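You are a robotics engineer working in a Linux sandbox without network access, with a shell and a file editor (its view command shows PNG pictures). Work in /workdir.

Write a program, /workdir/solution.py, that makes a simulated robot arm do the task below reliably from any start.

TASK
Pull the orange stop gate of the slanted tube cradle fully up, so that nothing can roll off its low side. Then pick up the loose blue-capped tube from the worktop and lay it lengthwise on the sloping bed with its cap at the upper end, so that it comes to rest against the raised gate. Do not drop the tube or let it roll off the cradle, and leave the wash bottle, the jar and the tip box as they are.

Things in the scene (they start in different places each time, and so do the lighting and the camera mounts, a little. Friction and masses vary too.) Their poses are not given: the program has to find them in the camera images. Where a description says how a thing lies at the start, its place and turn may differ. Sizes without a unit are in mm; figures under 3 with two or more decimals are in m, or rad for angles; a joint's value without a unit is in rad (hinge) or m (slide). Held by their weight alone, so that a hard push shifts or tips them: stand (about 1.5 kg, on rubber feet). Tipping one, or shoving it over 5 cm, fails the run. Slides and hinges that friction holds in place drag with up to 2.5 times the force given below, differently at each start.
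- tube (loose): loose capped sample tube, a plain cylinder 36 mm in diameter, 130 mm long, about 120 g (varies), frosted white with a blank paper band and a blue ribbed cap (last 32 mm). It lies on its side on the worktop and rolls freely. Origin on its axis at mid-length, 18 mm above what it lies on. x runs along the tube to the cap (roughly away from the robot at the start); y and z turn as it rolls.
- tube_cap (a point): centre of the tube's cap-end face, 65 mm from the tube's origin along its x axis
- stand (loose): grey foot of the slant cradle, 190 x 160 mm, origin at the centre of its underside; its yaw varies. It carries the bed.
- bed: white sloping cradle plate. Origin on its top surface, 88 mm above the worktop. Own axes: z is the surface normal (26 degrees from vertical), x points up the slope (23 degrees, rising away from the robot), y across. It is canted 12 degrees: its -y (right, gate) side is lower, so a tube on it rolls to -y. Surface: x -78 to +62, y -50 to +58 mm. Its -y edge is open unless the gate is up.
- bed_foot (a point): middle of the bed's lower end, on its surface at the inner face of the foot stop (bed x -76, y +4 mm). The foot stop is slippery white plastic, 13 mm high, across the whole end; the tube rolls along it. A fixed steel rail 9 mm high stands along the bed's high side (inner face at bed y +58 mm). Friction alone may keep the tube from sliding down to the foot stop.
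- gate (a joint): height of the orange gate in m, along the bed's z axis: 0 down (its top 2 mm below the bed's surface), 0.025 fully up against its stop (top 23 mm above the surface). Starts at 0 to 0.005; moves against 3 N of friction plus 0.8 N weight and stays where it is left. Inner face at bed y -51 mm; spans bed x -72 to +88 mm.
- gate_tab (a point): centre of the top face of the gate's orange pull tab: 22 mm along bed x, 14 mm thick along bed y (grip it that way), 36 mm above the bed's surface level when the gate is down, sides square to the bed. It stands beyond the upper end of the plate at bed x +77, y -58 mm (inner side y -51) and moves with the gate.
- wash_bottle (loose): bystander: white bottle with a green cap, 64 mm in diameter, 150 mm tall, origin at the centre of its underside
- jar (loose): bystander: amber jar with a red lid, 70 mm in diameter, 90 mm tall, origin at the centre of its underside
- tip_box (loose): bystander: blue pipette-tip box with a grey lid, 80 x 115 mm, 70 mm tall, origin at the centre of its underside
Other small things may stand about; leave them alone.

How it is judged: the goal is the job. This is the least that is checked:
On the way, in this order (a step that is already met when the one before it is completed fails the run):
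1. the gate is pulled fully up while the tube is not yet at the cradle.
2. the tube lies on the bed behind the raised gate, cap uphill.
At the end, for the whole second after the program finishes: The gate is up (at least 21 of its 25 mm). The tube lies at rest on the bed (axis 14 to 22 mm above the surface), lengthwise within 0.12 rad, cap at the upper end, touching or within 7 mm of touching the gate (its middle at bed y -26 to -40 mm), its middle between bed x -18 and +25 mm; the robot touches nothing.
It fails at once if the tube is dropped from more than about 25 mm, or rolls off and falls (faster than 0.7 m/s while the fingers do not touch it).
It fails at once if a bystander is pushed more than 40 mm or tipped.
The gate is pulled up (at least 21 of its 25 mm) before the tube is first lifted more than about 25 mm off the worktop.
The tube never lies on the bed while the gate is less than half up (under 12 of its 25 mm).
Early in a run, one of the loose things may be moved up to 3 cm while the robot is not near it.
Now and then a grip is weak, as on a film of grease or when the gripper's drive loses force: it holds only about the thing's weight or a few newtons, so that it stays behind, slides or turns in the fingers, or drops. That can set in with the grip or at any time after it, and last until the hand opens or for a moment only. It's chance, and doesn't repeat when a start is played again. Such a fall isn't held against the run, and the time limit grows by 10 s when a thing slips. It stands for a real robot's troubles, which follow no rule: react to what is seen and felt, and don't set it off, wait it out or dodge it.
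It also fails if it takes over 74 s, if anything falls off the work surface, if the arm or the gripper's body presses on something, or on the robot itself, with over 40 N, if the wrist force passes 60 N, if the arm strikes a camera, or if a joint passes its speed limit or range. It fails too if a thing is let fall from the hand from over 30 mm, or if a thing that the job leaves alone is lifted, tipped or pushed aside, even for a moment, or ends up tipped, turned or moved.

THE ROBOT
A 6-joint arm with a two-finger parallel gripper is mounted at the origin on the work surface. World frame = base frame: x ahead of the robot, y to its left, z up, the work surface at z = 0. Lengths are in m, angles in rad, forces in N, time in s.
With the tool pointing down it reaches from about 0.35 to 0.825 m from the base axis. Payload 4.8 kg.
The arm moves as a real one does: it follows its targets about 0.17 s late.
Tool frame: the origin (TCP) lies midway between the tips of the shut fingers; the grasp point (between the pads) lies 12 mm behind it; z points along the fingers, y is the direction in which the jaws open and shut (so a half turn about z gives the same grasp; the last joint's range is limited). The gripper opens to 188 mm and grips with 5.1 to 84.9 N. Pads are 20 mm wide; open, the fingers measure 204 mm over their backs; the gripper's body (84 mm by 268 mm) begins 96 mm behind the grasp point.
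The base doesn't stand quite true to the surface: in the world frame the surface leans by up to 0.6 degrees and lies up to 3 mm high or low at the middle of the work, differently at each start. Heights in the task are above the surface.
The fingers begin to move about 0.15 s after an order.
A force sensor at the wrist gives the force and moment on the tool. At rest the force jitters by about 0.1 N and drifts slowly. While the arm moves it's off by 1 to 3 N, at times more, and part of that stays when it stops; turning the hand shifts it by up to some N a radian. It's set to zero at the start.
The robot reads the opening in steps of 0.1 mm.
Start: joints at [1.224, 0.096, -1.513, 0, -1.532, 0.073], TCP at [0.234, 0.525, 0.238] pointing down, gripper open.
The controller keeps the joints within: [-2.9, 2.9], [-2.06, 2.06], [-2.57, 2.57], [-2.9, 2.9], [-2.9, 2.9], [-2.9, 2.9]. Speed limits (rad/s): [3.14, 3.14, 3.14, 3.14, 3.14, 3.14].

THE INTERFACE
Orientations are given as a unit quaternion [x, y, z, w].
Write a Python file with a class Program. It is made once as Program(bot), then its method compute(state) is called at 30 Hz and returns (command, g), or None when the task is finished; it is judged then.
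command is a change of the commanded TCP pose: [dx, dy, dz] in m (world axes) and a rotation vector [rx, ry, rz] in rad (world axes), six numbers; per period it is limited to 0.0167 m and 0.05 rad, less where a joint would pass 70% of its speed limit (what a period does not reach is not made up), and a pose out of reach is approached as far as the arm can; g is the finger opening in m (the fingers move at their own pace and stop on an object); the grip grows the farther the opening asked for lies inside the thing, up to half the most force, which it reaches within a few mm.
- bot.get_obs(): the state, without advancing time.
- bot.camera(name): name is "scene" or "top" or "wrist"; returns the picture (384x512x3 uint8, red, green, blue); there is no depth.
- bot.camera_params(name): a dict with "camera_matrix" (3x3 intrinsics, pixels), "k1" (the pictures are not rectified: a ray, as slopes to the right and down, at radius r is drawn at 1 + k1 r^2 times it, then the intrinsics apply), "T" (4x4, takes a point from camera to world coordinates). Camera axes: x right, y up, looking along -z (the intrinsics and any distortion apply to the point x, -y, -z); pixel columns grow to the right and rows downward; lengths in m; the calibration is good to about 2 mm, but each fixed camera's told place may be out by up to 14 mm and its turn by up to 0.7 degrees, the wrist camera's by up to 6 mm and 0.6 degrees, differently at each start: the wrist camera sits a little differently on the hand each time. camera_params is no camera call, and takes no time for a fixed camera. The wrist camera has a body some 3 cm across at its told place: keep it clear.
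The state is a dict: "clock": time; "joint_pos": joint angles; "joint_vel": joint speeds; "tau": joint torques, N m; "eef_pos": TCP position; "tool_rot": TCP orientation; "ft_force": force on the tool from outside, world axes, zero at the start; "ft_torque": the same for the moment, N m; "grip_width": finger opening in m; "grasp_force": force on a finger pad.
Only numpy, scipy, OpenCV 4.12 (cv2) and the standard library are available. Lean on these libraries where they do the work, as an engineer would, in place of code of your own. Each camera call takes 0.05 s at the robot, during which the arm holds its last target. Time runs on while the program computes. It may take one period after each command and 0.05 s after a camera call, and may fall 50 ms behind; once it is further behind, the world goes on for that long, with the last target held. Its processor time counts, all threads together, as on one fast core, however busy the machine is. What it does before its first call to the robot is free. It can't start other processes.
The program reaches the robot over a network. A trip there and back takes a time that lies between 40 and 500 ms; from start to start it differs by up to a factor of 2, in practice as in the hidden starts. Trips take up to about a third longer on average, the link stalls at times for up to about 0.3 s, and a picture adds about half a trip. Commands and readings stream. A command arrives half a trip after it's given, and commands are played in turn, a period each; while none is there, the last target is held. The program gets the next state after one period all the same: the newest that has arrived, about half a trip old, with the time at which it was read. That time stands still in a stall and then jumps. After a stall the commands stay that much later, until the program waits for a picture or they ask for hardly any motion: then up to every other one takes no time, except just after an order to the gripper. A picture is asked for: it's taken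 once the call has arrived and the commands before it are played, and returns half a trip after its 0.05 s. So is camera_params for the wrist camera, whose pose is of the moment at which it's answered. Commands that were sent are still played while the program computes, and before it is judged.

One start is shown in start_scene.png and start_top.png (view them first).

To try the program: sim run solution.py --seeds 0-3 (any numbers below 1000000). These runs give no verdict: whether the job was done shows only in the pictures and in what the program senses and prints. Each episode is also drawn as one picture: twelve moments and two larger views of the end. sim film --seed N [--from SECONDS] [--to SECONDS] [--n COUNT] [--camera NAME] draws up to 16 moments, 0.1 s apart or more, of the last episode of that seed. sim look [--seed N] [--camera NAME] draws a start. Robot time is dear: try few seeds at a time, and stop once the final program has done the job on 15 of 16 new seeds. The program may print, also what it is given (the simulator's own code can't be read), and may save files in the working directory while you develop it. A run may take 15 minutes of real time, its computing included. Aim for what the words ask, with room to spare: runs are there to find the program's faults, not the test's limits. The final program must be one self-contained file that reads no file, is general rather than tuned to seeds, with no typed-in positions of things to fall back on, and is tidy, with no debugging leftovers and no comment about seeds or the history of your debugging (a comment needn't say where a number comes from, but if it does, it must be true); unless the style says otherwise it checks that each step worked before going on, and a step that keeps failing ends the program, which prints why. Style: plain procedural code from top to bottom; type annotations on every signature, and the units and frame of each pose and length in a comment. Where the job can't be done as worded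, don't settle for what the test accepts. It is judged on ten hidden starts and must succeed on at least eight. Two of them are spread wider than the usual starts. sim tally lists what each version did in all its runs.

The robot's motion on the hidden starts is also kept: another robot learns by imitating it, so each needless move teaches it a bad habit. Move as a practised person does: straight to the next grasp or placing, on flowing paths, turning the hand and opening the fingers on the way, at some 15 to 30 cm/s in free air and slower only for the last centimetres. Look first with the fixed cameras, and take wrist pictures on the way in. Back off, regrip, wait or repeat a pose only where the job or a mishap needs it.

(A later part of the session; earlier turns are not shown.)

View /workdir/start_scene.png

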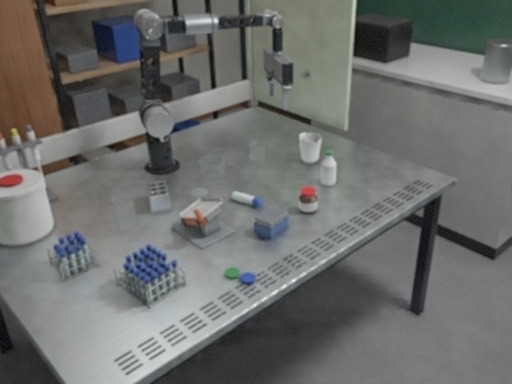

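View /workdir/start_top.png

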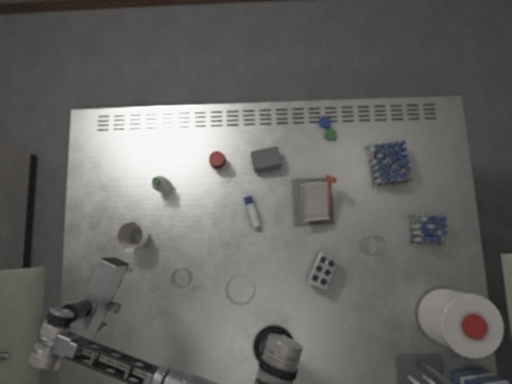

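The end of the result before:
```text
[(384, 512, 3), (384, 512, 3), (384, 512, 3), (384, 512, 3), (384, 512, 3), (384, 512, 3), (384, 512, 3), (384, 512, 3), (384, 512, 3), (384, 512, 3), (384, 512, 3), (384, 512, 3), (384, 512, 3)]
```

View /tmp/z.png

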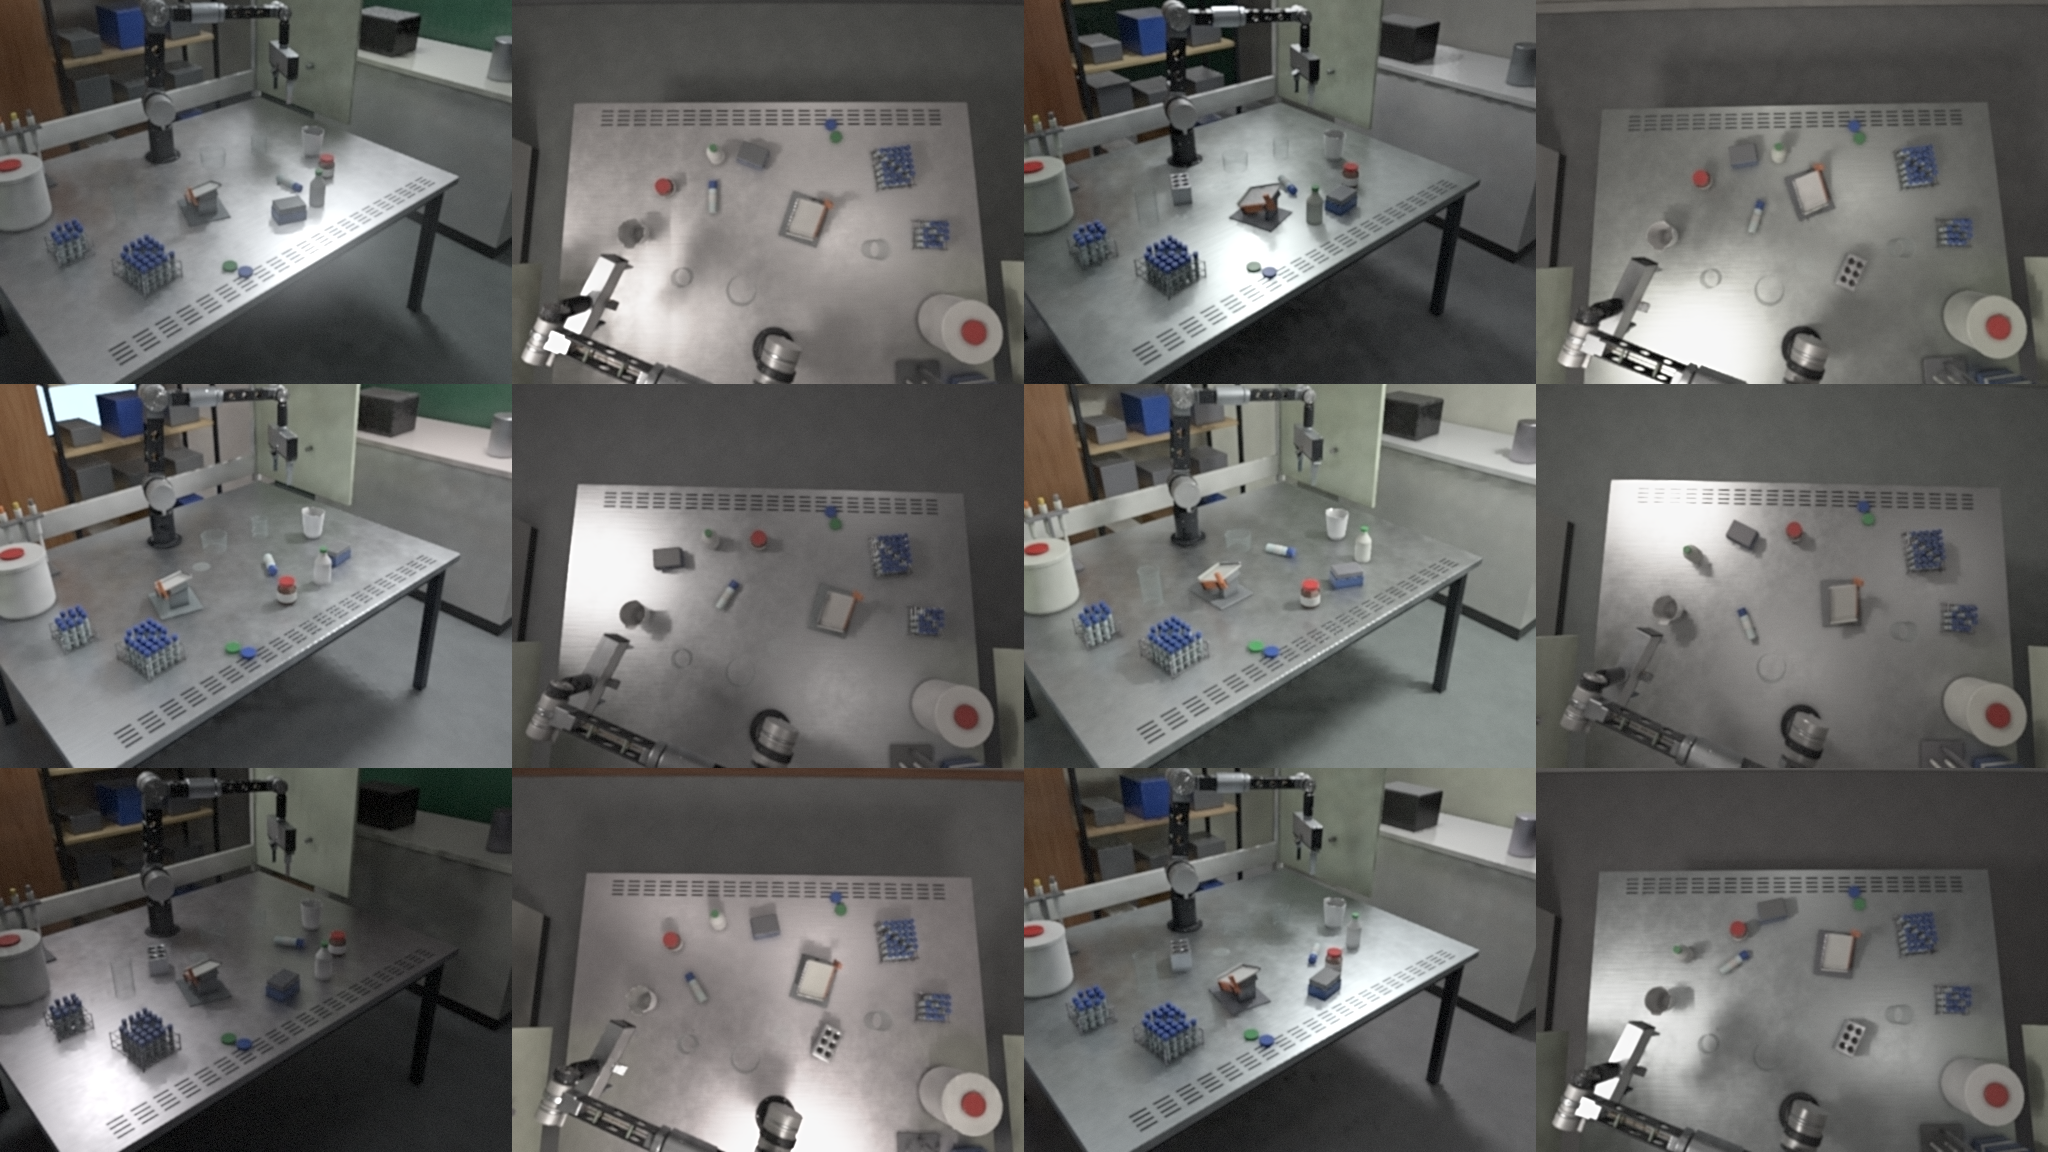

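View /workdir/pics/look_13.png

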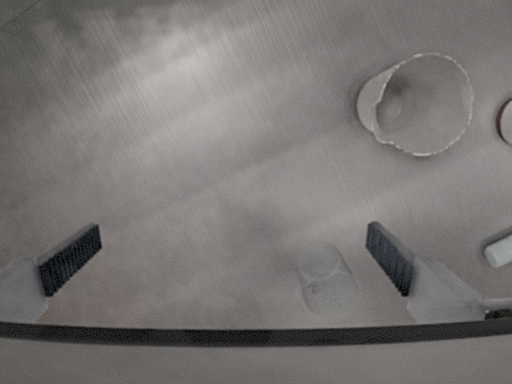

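```bash
mkdir -p /workdir/dev /workdir/data; cd /workdir; cat > dev/probe0.py <<'E'
import numpy as np, cv2, pickle, time, os, sys
from scipy.spatial.transform import Rotation as Rot
np.set_printoptions(precision=4,suppress=True)
class Program:
    def __init__(s,bot):
        s.bot=bot; s.n=0
        print(os.getcwd(), sys.argv)
        o=bot.get_obs(); print(o)
        d={}
        for c in('scene','top','wrist'):
            p=bot.camera_params(c); print(c,p, bot.get_obs()['clock']); im=bot.camera(c); print(bot.get_obs()['clock']); d[c]=(p,im)
        T=np.eye(4);T[:3,:3]=Rot.from_quat(o['tool_rot']).as_matrix();T[:3,3]=o['eef_pos']
        print(T); print(np.linalg.inv(T)@np.array(d['wrist'][0]['T']))
        pickle.dump((o,d),open('data/p0.pkl','wb'))
    def compute(s,st):
        s.n+=1
        print(s.n,round(st['clock'],3),np.array(st['eef_pos']),round(st['grip_width'],4),np.array(st['ft_force']))
        if s.n>45: return None
        return ([0.005 if s.n<15 else 0,0,0,0,0,0],0.05)
E
sim run dev/probe0.py --seeds 0
```

```text
seed 0: ran (3.39 s)
  peaks (forces smoothed over 0.04 s; joint_speed as a share of its limit): {'wrist_N': 3.74, 'joint_speed': 0.08}
  printed:
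    /workdir ['-c', '4', 'dev/probe0.py']
    {'clock': 0.0, 'joint_pos': array([ 1.2238,  0.0965, -1.5198,  0.0046, -1.5281,  0.0733]), 'joint_vel': array([ 0.0016, -0.0013, -0.0023, -0.0005, -0.0017, -0.0001]), 'tau': array([ -0.0226, -34.8194,  19.4751,  -1.2293,  -0.0241,   0.0072]), 'eef_pos': array([0.2324, 0.5245, 0.2346]), 'tool_rot': array([ 0.8391,  0.544 , -0.0025, -0.001 ]), 'ft_force': array([0., 0., 0.]), 'ft_torque': array([-0.0001, -0.0008,  0.0005]), 'grasp_force': 0.0, 'grip_width': 0.188136}
    scene {'camera_matrix': array([[518.2494,   0.    , 260.3906],
           [  0.    , 518.2494, 182.5414],
           [  0.    ,   0.    ,   1.    ]]), 'k1': 0.07596500844391872, 'T': array([[ 0.6637, -0.3644,  0.6532,  1.9064],
           [ 0.7479,  0.3139, -0.5849, -1.092 ],
           [ 0.0081,  0.8768,  0.4809,  1.0805],
           [ 0.    ,  0.    ,  0.    ,  1.    ]])} 0.0
    0.1167
    top {'camera_matrix': array([[364.98  ,   0.    , 248.1241],
           [  0.    , 364.98  , 185.3945],
           [  0.    ,   0.    ,   1.    ]]), 'k1': -0.025135096779764665, 'T': array([[-0.013 ,  0.9859, -0.167 ,  0.3915],
           [-0.9999, -0.0137, -0.0028,  0.0441],
           [-0.0051,  0.1669,  0.986 ,  1.4869],
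           [ 0.    ,  0.    ,  0.    ,  1.    ]])} 0.1167
    0.2583
    wrist {'camera_matrix': array([[309.6326,   0.    , 258.4619],
           [  0.    , 309.6326, 188.7791],
           [  0.    ,   0.    ,   1.    ]]), 'k1': -0.0851547239317136, 'T': array([[ 0.9133,  0.3916,  0.1118,  0.2871],
           [-0.4073,  0.8809,  0.2411,  0.5936],
           [-0.004 , -0.2657,  0.964 ,  0.4366],
           [ 0.    ,  0.    ,  0.    ,  1.    ]])} 0.3667
    0.5
    [[ 0.4082  0.9129 -0.0053  0.2324]
     [ 0.9129 -0.4082 -0.0011  0.5245]
     [-0.0031 -0.0044 -1.      0.2346]
     [ 0.      0.      0.      1.    ]]
    [[ 0.001   0.9649  0.2627  0.0847]
     [ 1.     -0.0009 -0.0006  0.0208]
     [-0.0003  0.2627 -0.9649 -0.2023]
     [ 0.      0.      0.      1.    ]]
    1 0.5 [0.2324 0.5245 0.2346] 0.1881 [-0.071  -0.1244 -0.0266]
    2 0.542 [0.2324 0.5245 0.2346] 0.1881 [-0.1516 -0.0642 -0.118 ]
    3 0.583 [0.2324 0.5246 0.2346] 0.1881 [-0.1966 -0.034  -0.1737]
    4 0.6 [0.2324 0.5245 0.2346] 0.1881 [-0.1017 -0.1693 -0.0373]
    5 0.642 [0.2324 0.5245 0.2346] 0.1881 [-0.1692 -0.0327  0.031 ]
    6 0.675 [0.2324 0.5245 0.2346] 0.1881 [-0.5196  0.091   0.0147]
    7 0.717 [0.2326 0.5246 0.235 ] 0.1881 [-0.8987 -0.4791 -1.727 ]
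    8 0.717 [0.2326 0.5246 0.235 ] 0.1881 [-0.8987 -0.4791 -1.727 ]
    9 0.767 [0.235  0.5243 0.2369] 0.1854 [-4.4369  0.493   1.6475]
    10 0.808 [0.2407 0.5232 0.2381] 0.1784 [-1.4531 -2.3227  0.8779]
    11 0.842 [0.2455 0.5234 0.2384] 0.1714 [-0.2891 -0.4657  0.3765]
    12 0.867 [0.249  0.5237 0.2384] 0.1658 [-0.2008 -0.6125 -0.5537]
    13 0.908 [0.2547 0.5242 0.2385] 0.1561 [-0.5268 -0.2639 -0.9165]
    14 0.942 [0.2592 0.5246 0.2386] 0.1481 [-0.8005 -0.8843 -0.6635]
    15 0.967 [0.2627 0.5248 0.2387] 0.1422 [-1.1913 -0.4393 -0.8678]
    16 1.017 [0.2699 0.5252 0.2386] 0.1301 [ 0.475   0.4448 -0.2345]
    17 1.033 [0.2725 0.5253 0.2386] 0.126 [-0.2587  0.9402  0.6101]
    18 1.075 [0.2791 0.5252 0.2385] 0.116 [-0.3402  0.9408  0.0704]
    19 1.108 [0.2842 0.5252 0.2385] 0.108 [-0.0796  0.4878 -0.3591]
    20 1.142 [0.2894 0.5252 0.2385] 0.0998 [0.1832 0.6551 0.1439]
    21 1.183 [0.2958 0.5255 0.2383] 0.0898 [ 0.2435 -0.1355 -0.0932]
    22 1.208 [0.2997 0.5259 0.2382] 0.0837 [ 0.8526  1.1553 -0.6382]
    23 1.242 [0.3039 0.5249 0.2382] 0.0757 [-0.5824  0.7155  0.1341]
    24 1.275 [0.3073 0.5232 0.2383] 0.0676 [ 3.2951 -2.2186  0.1728]
    25 1.3 [0.308  0.5231 0.2384] 0.0616 [ 2.8369 -1.7247  0.4486]
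    26 1.35 [0.3068 0.5242 0.2384] 0.0541 [ 2.2292 -0.8405 -0.1322]
    27 1.383 [0.3064 0.5246 0.2384] 0.052 [ 2.0362 -0.2884  0.0906]
    28 1.417 [0.3059 0.5249 0.2384] 0.051 [-1.2062  0.9751 -0.6746]
    29 1.442 [0.3056 0.525  0.2385] 0.0505 [-0.5362  0.1787 -0.2537]
    30 1.475 [0.3055 0.525  0.2385] 0.0503 [ 0.9622 -0.2276  0.0768]
    31 1.5 [0.3053 0.5251 0.2385] 0.0501 [-0.6884  0.7885 -0.3595]
    32 1.55 [0.3052 0.5251 0.2386] 0.05 [ 0.1778  0.1622 -0.0698]
    33 1.575 [0.3051 0.525  0.2386] 0.05 [-0.5666  0.5235 -0.2378]
    34 1.617 [0.3051 0.525  0.2386] 0.05 [-0.3472  0.3597 -0.1997]
    35 1.65 [0.3051 0.525  0.2386] 0.05 [-0.1441  0.5294 -0.133 ]
    36 1.667 [0.3051 0.525  0.2386] 0.05 [ 0.1835  0.2201 -0.2363]
    37 1.717 [0.3051 0.5249 0.2386] 0.05 [ 0.1218  0.4215 -0.2256]
    38 1.75 [0.3051 0.5249 0.2386] 0.05 [ 0.1631  0.3776 -0.3787]
    39 1.775 [0.3051 0.5249 0.2386] 0.05 [-0.0519  0.522  -0.2528]
    40 1.808 [0.3051 0.5248 0.2386] 0.05 [ 0.0194  0.3831 -0.3245]
    41 1.833 [0.305  0.5248 0.2385] 0.05 [ 0.2319  0.2105 -0.281 ]
    42 1.883 [0.3048 0.5249 0.2385] 0.05 [-0.0088  0.3607 -0.3654]
    43 1.917 [0.3047 0.5249 0.2385] 0.05 [ 0.0539  0.2996 -0.2983]
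    44 1.95 [0.3047 0.5249 0.2385] 0.05 [ 0.272   0.3204 -0.3068]
    45 1.975 [0.3047 0.5249 0.2385] 0.05 [ 0.0936  0.205  -0.3204]
    46 2.017 [0.3046 0.5249 0.2385] 0.05 [-0.0229  0.411  -0.3039]
seed 0 drawn, picture: /workdir/pics/film_1_0.png
1 run
```

```bash
cd /workdir; mkdir -p data/look; time (for s in $(seq 0 39); do f=$(sim look --seed $s --camera top | awk '{print $2}'); mv $f data/look/top_$s.png; done); python3 -c "
import cv2
I=[cv2.imread(f'data/look/top_{i}.png')[110:290,130:390] for i in range(40)]
rows=[cv2.hconcat(I[7*k:7*k+7]) for k in range(5)]
cv2.imwrite('/tmp/z.png',cv2.vconcat(rows))"; sim tally
```

View /tmp/z.png

```text
version 1, dev/probe0.py: 1 runs, on seeds 0; peak wrist force 4 N, highest fall 0 mm, largest shift of a thing to be left alone 0 mm
The program as it stands hasn't run.

real	1m13.668s
user	0m1.325s
sys	0m0.371s
```

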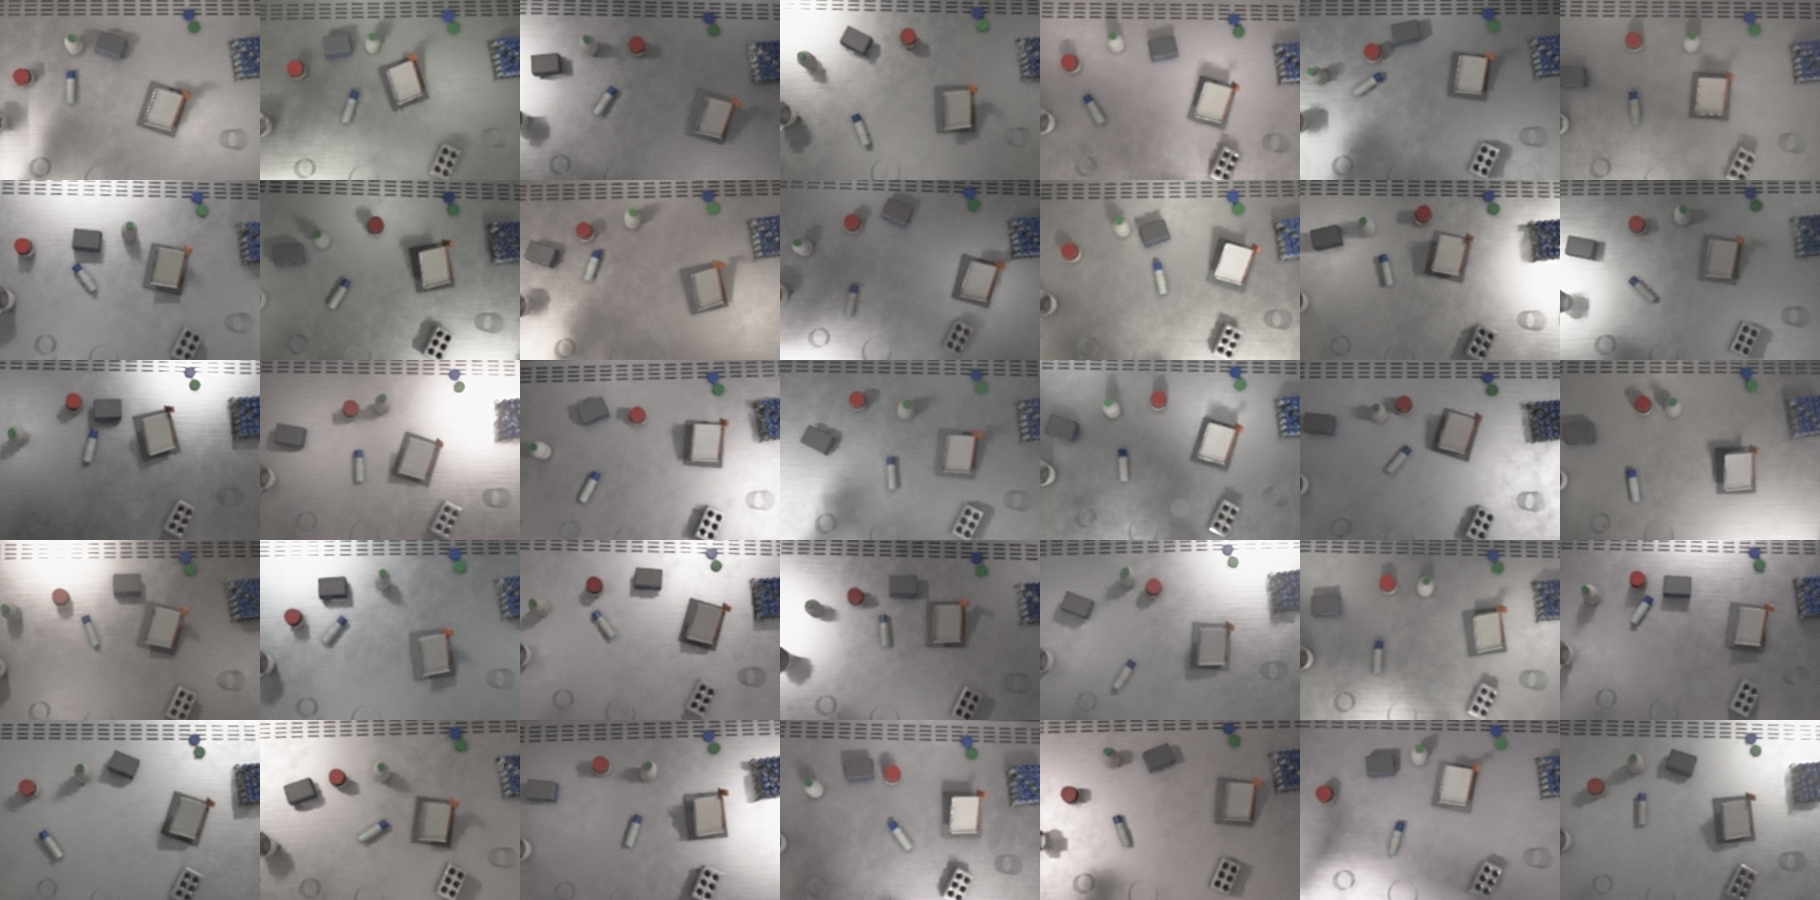

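```bash
cd /workdir; cat > dev/common.py <<'E'
import numpy as np, cv2, pickle
from scipy.spatial.transform import Rotation as Rot
np.set_printoptions(precision=4,suppress=True,linewidth=160)
def project(p,P):
    T=np.asarray(p['T']);K=p['camera_matrix']
    c=(np.atleast_2d(P)-T[:3,3])@T[:3,:3]
    s=np.stack([c[:,0],-c[:,1]],1)/-c[:,2:3]
    s=s*(1+p['k1']*(s**2).sum(1,keepdims=True))
    return s*[K[0,0],K[1,1]]+K[:2,2]
def ray(p,uv):
    T=np.asarray(p['T']);K=p['camera_matrix']
    d=(np.atleast_2d(uv)-K[:2,2])/[K[0,0],K[1,1]];s=d.copy()
    for _ in range(10): s=d/(1+p['k1']*(s**2).sum(1,keepdims=True))
    return np.c_[s[:,0],-s[:,1],-np.ones(len(s))]@T[:3,:3].T
def onz(p,uv,z):
    r=ray(p,uv);o=np.asarray(p['T'])[:3,3]
    return o+r*((z-o[2])/r[:,2:3])
def Rbed(yaw): return Rot.from_euler('ZYX',[yaw,np.radians(-23),np.radians(12)]).as_matrix()
FLIP=np.diag([1.,-1,-1])
E
cat > /tmp/a.py <<'E'
import sys; sys.path.insert(0,'dev')
from common import *
o,d=pickle.load(open('data/p0.pkl','rb'))
p,im=d['top']
cv2.imwrite('/tmp/z.png',cv2.resize(im[160:260,180:340,::-1],None,fx=8,fy=8,interpolation=cv2.INTER_CUBIC))
print(onz(p,[[317,204]],0.135),onz(p,[[295,219]],0.088),onz(p,[[201,197]],0.018))
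print(onz(p,[[70,103],[456,101]],0))
E
python3 /tmp/a.py
```

View /tmp/z.png

```text
[[ 0.5466 -0.2076  0.135 ]] [[ 0.4955 -0.1295  0.088 ]] [[0.5951 0.2405 0.018 ]]
[[ 1.0168  0.8169  0.    ]
 [ 1.0015 -0.8566  0.    ]]
```

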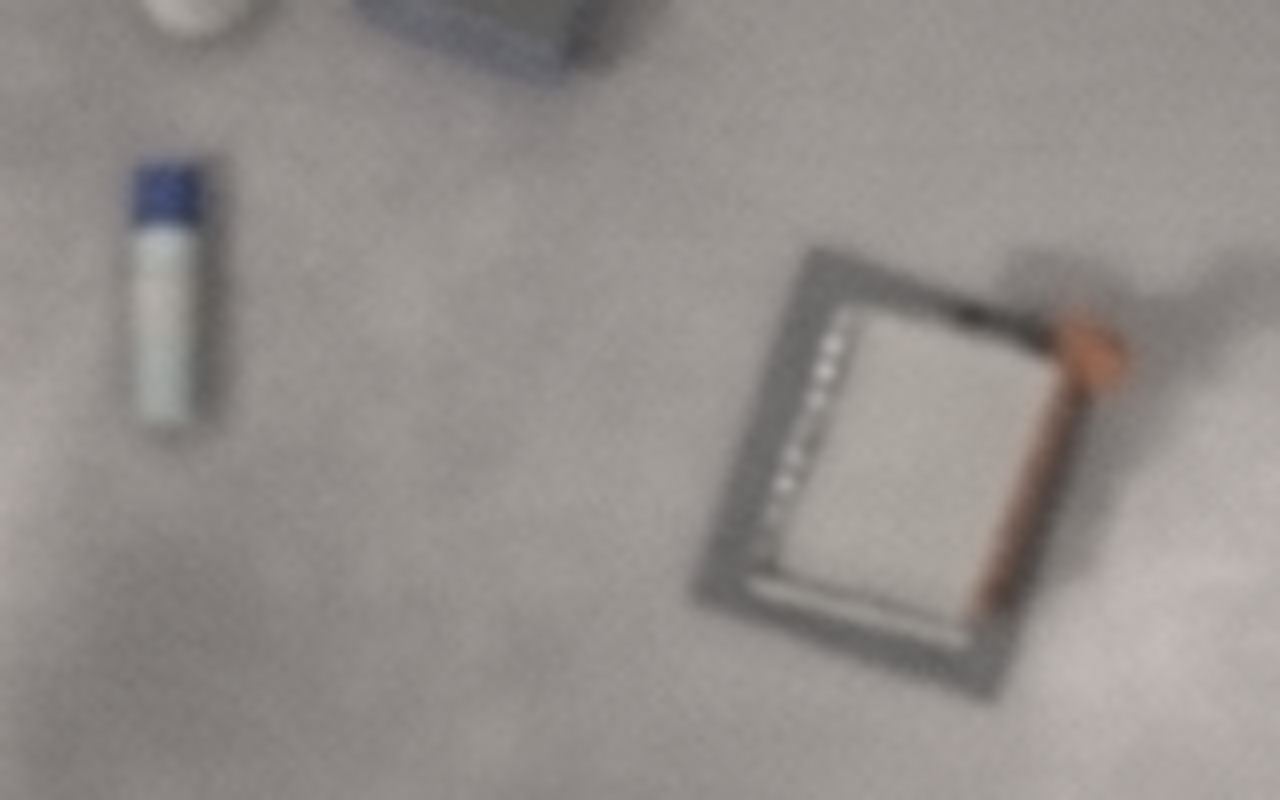

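```bash
cd /workdir; cat > dev/probe1.py <<'E'
import numpy as np, cv2, pickle
from scipy.spatial.transform import Rotation as Rot
np.set_printoptions(precision=4,suppress=True)
def Rbed(yaw): return Rot.from_euler('ZYX',[yaw,np.radians(-23),np.radians(12)]).as_matrix()
FLIP=np.diag([1.,-1,-1])
class Program:
    def __init__(s,bot):
        s.bot=bot; s.g=s.run(); s.shots=[]; s.log=[]; s.w=0.188
    def compute(s,st):
        s.st=st; s.log.append((dict(st),getattr(s,'p',None),getattr(s,'R',None)))
        return next(s.g,None)
    def move(s,p,R,w,T):
        p0,R0=s.p.copy(),s.R.copy(); rv=Rot.from_matrix(R@R0.T).as_rotvec(); n=int(T*30); a0=0; s.w=w
        for i in range(1,n+1):
            t=i/n; a=t**3*(10-15*t+6*t*t); da=a-a0; a0=a
            s.p=p0+(p-p0)*a; s.R=Rot.from_rotvec(rv*a).as_matrix()@R0
            yield (list((p-p0)*da)+list(rv*da),w)
    def shot(s,name,n=10):
        for i in range(n): yield ([0]*6,s.w)
        t0=s.st['clock']; im=s.bot.camera('wrist'); o1=s.bot.get_obs(); p=s.bot.camera_params('wrist'); o=s.bot.get_obs()
        print(name,t0,o1['clock'],o['clock'],(o['eef_pos']-s.p)*1000,np.degrees(Rot.from_matrix(Rot.from_quat(o['tool_rot']).as_matrix()@s.R.T).as_rotvec()),o['joint_pos'],o['ft_force'])
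        s.shots.append((name,im,p,o))
    def run(s):
        s.p=np.array(s.st['eef_pos']); s.R=Rot.from_quat(s.st['tool_rot']).as_matrix()
        yield from s.shot('start',1)
        B=Rbed(np.radians(-18)); c=np.array([.495,-.135,.088]); tab=np.array([.077,-.058,.036])
        Z=lambda a:Rot.from_euler('z',a,degrees=True).as_matrix()
        yield from s.move(np.array([.595,.24,.15]),FLIP,.07,2.0); yield from s.shot('tube150')
        yield from s.move(np.array([.595,.24,.09]),FLIP,.07,.7); yield from s.shot('tube90')
        yield from s.move(np.array([.52,-.05,.26]),Z(-18)@FLIP,.05,1.8); yield from s.shot('up_left')
        yield from s.move(c+B@(tab+[0,0,.11]),B@FLIP,.05,1.2); yield from s.shot('tab110')
        yield from s.move(c+B@(tab+[0,0,.06]),B@FLIP,.05,.7); yield from s.shot('tab60')
        yield from s.move(c+B@np.array([0,-.015,.12]),B@FLIP,.036,.8); yield from s.shot('bed120')
        yield from s.move(c+B@np.array([0,.03,.09]),B@FLIP,.1,.8); yield from s.shot('bed90')
        yield from s.move(np.array([.58,-.25,.27]),Z(-18)@FLIP,.014,1.3); yield from s.shot('up_right',20)
        yield from s.move(np.array([.5,-.16,.25]),Z(40)@FLIP,.188,1.3); yield from s.shot('up_turn')
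        pickle.dump((s.shots,s.log),open('data/p1.pkl','wb'))
E
sim run dev/probe1.py --seeds 0; python3 -c "
import cv2,pickle
S,_=pickle.load(open('data/p1.pkl','rb'))
I=[s[1][...,::-1] for s in S[1:]]
cv2.imwrite('/tmp/z.png',cv2.vconcat([cv2.hconcat(I[3*k:3*k+3]) for k in range(3)]))"
```

View /tmp/z.png

```text
seed 0: ran (17.67 s)
  peaks (forces smoothed over 0.04 s; joint_speed as a share of its limit): {'wrist_N': 3.12, 'joint_speed': 0.4}
  printed:
    start 0.0 0.1583 0.2333 [-0.0383  0.0059  0.0311] [ 0.0032  0.0024 -0.001 ] [ 1.2238  0.0964 -1.5198  0.0046 -1.5281  0.0733] [-0.1809 -0.0012 -0.0723]
    tube150 2.5667 2.725 2.8083 [1.7828 0.6473 3.9269] [-0.2667 -0.1794  0.0658] [ 0.4516  0.2958 -1.4446 -0.0056 -1.4004  0.4514] [ 0.4613 -0.3991 -0.3006]
    tube90 3.825 4.0 4.0667 [2.1215 0.3953 4.0857] [-0.2511 -0.1973  0.0314] [ 0.451   0.3303 -1.5166 -0.0057 -1.2935  0.452 ] [ 0.3169 -0.3374  0.0593]
    up_left 6.1917 6.3833 6.45 [1.7958 0.6942 3.713 ] [-0.2937 -0.0612  0.0596] [-0.0106 -0.0384 -1.6042 -0.0051 -1.5747  0.3025] [ 0.5252 -0.3846 -0.3382]
    tab110 7.9833 8.1333 8.2167 [1.4196 0.0981 4.3452] [-0.3408 -0.0804 -0.0754] [-0.5555 -0.3243 -1.9299  0.3144 -1.206  -0.348 ] [ 0.4079 -0.492   0.4275]
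    tab60 9.2417 9.4167 9.525 [2.0526 0.6713 4.0202] [-0.2536 -0.1233 -0.096 ] [-0.5207 -0.2671 -1.9698  0.3177 -1.103  -0.3447] [ 0.3892 -0.6943  0.3399]
    bed120 10.6583 10.825 10.8917 [2.7708 2.2206 3.8241] [-0.2272 -0.1257  0.0866] [-0.4592 -0.5379 -2.1676  0.2872 -1.1555 -0.2593] [ 0.5501 -0.7323  0.5738]
    bed90 12.0167 12.1833 12.2583 [2.0122 0.7348 4.3624] [-0.284  -0.1375 -0.0642] [-0.309  -0.5391 -2.2071  0.2311 -1.0788 -0.1064] [ 0.5867 -0.4061  0.1651]
    up_right 14.225 14.3833 14.4583 [1.995  0.4858 3.8335] [-0.2936 -0.1029  0.0362] [-0.3363  0.2467 -1.2789 -0.0042 -1.6127 -0.023 ] [ 0.3138 -0.5152 -0.0329]
    up_turn 16.0917 16.2583 16.3333 [1.5473 0.2338 3.9361] [-0.098  -0.2189  0.032 ] [-0.2282 -0.0349 -1.6186 -0.0008 -1.5538 -0.9268] [0.0076 0.0398 0.1144]
seed 0 drawn, picture: /workdir/pics/film_2_0.png
1 run
```

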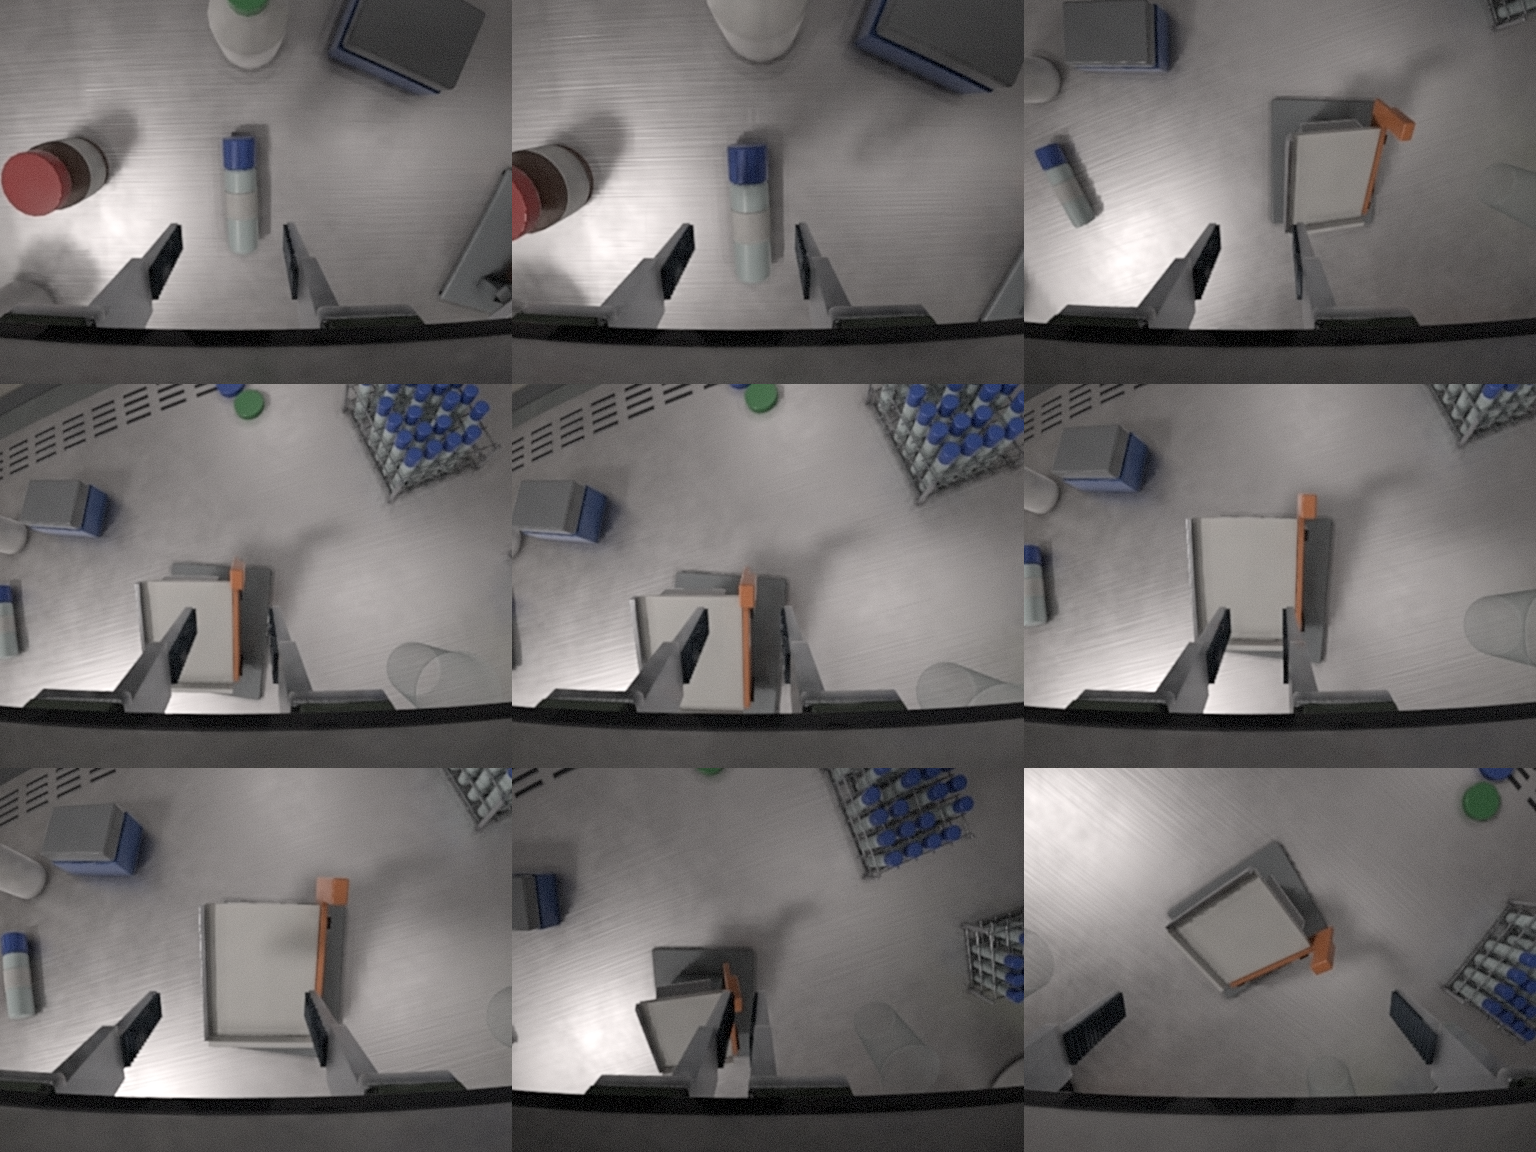

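```bash
cd /workdir; python3 -c "
import cv2,pickle,numpy as np
S,_=pickle.load(open('data/p1.pkl','rb'))
D={s[0]:s[1][...,::-1] for s in S}
def c(n,x,y): return cv2.resize(cv2.convertScaleAbs(D[n][y:y+200,x:x+200],alpha=1.5),None,fx=4.5,fy=4.5,interpolation=cv2.INTER_CUBIC)
cv2.imwrite('/tmp/z.png',cv2.vconcat([cv2.hconcat([c('up_left',210,70),c('bed90',170,95)]),cv2.hconcat([c('up_turn',130,60),c('tab110',110,150)])]))
def c(n,x,y): return cv2.resize(cv2.convertScaleAbs(D[n][y:y+130,x:x+200],alpha=1.5),None,fx=4.5,fy=4.5,interpolation=cv2.INTER_CUBIC)
cv2.imwrite('/tmp/y.png',cv2.vconcat([cv2.hconcat([c('start',0,210),c('start',312,210)]),cv2.hconcat([c('tube90',50,210),c('tube90',250,210)]),cv2.hconcat([c('up_right',130,210),c('tube90',140,130)])]))
"
```

View /tmp/z.png

View /tmp/y.png

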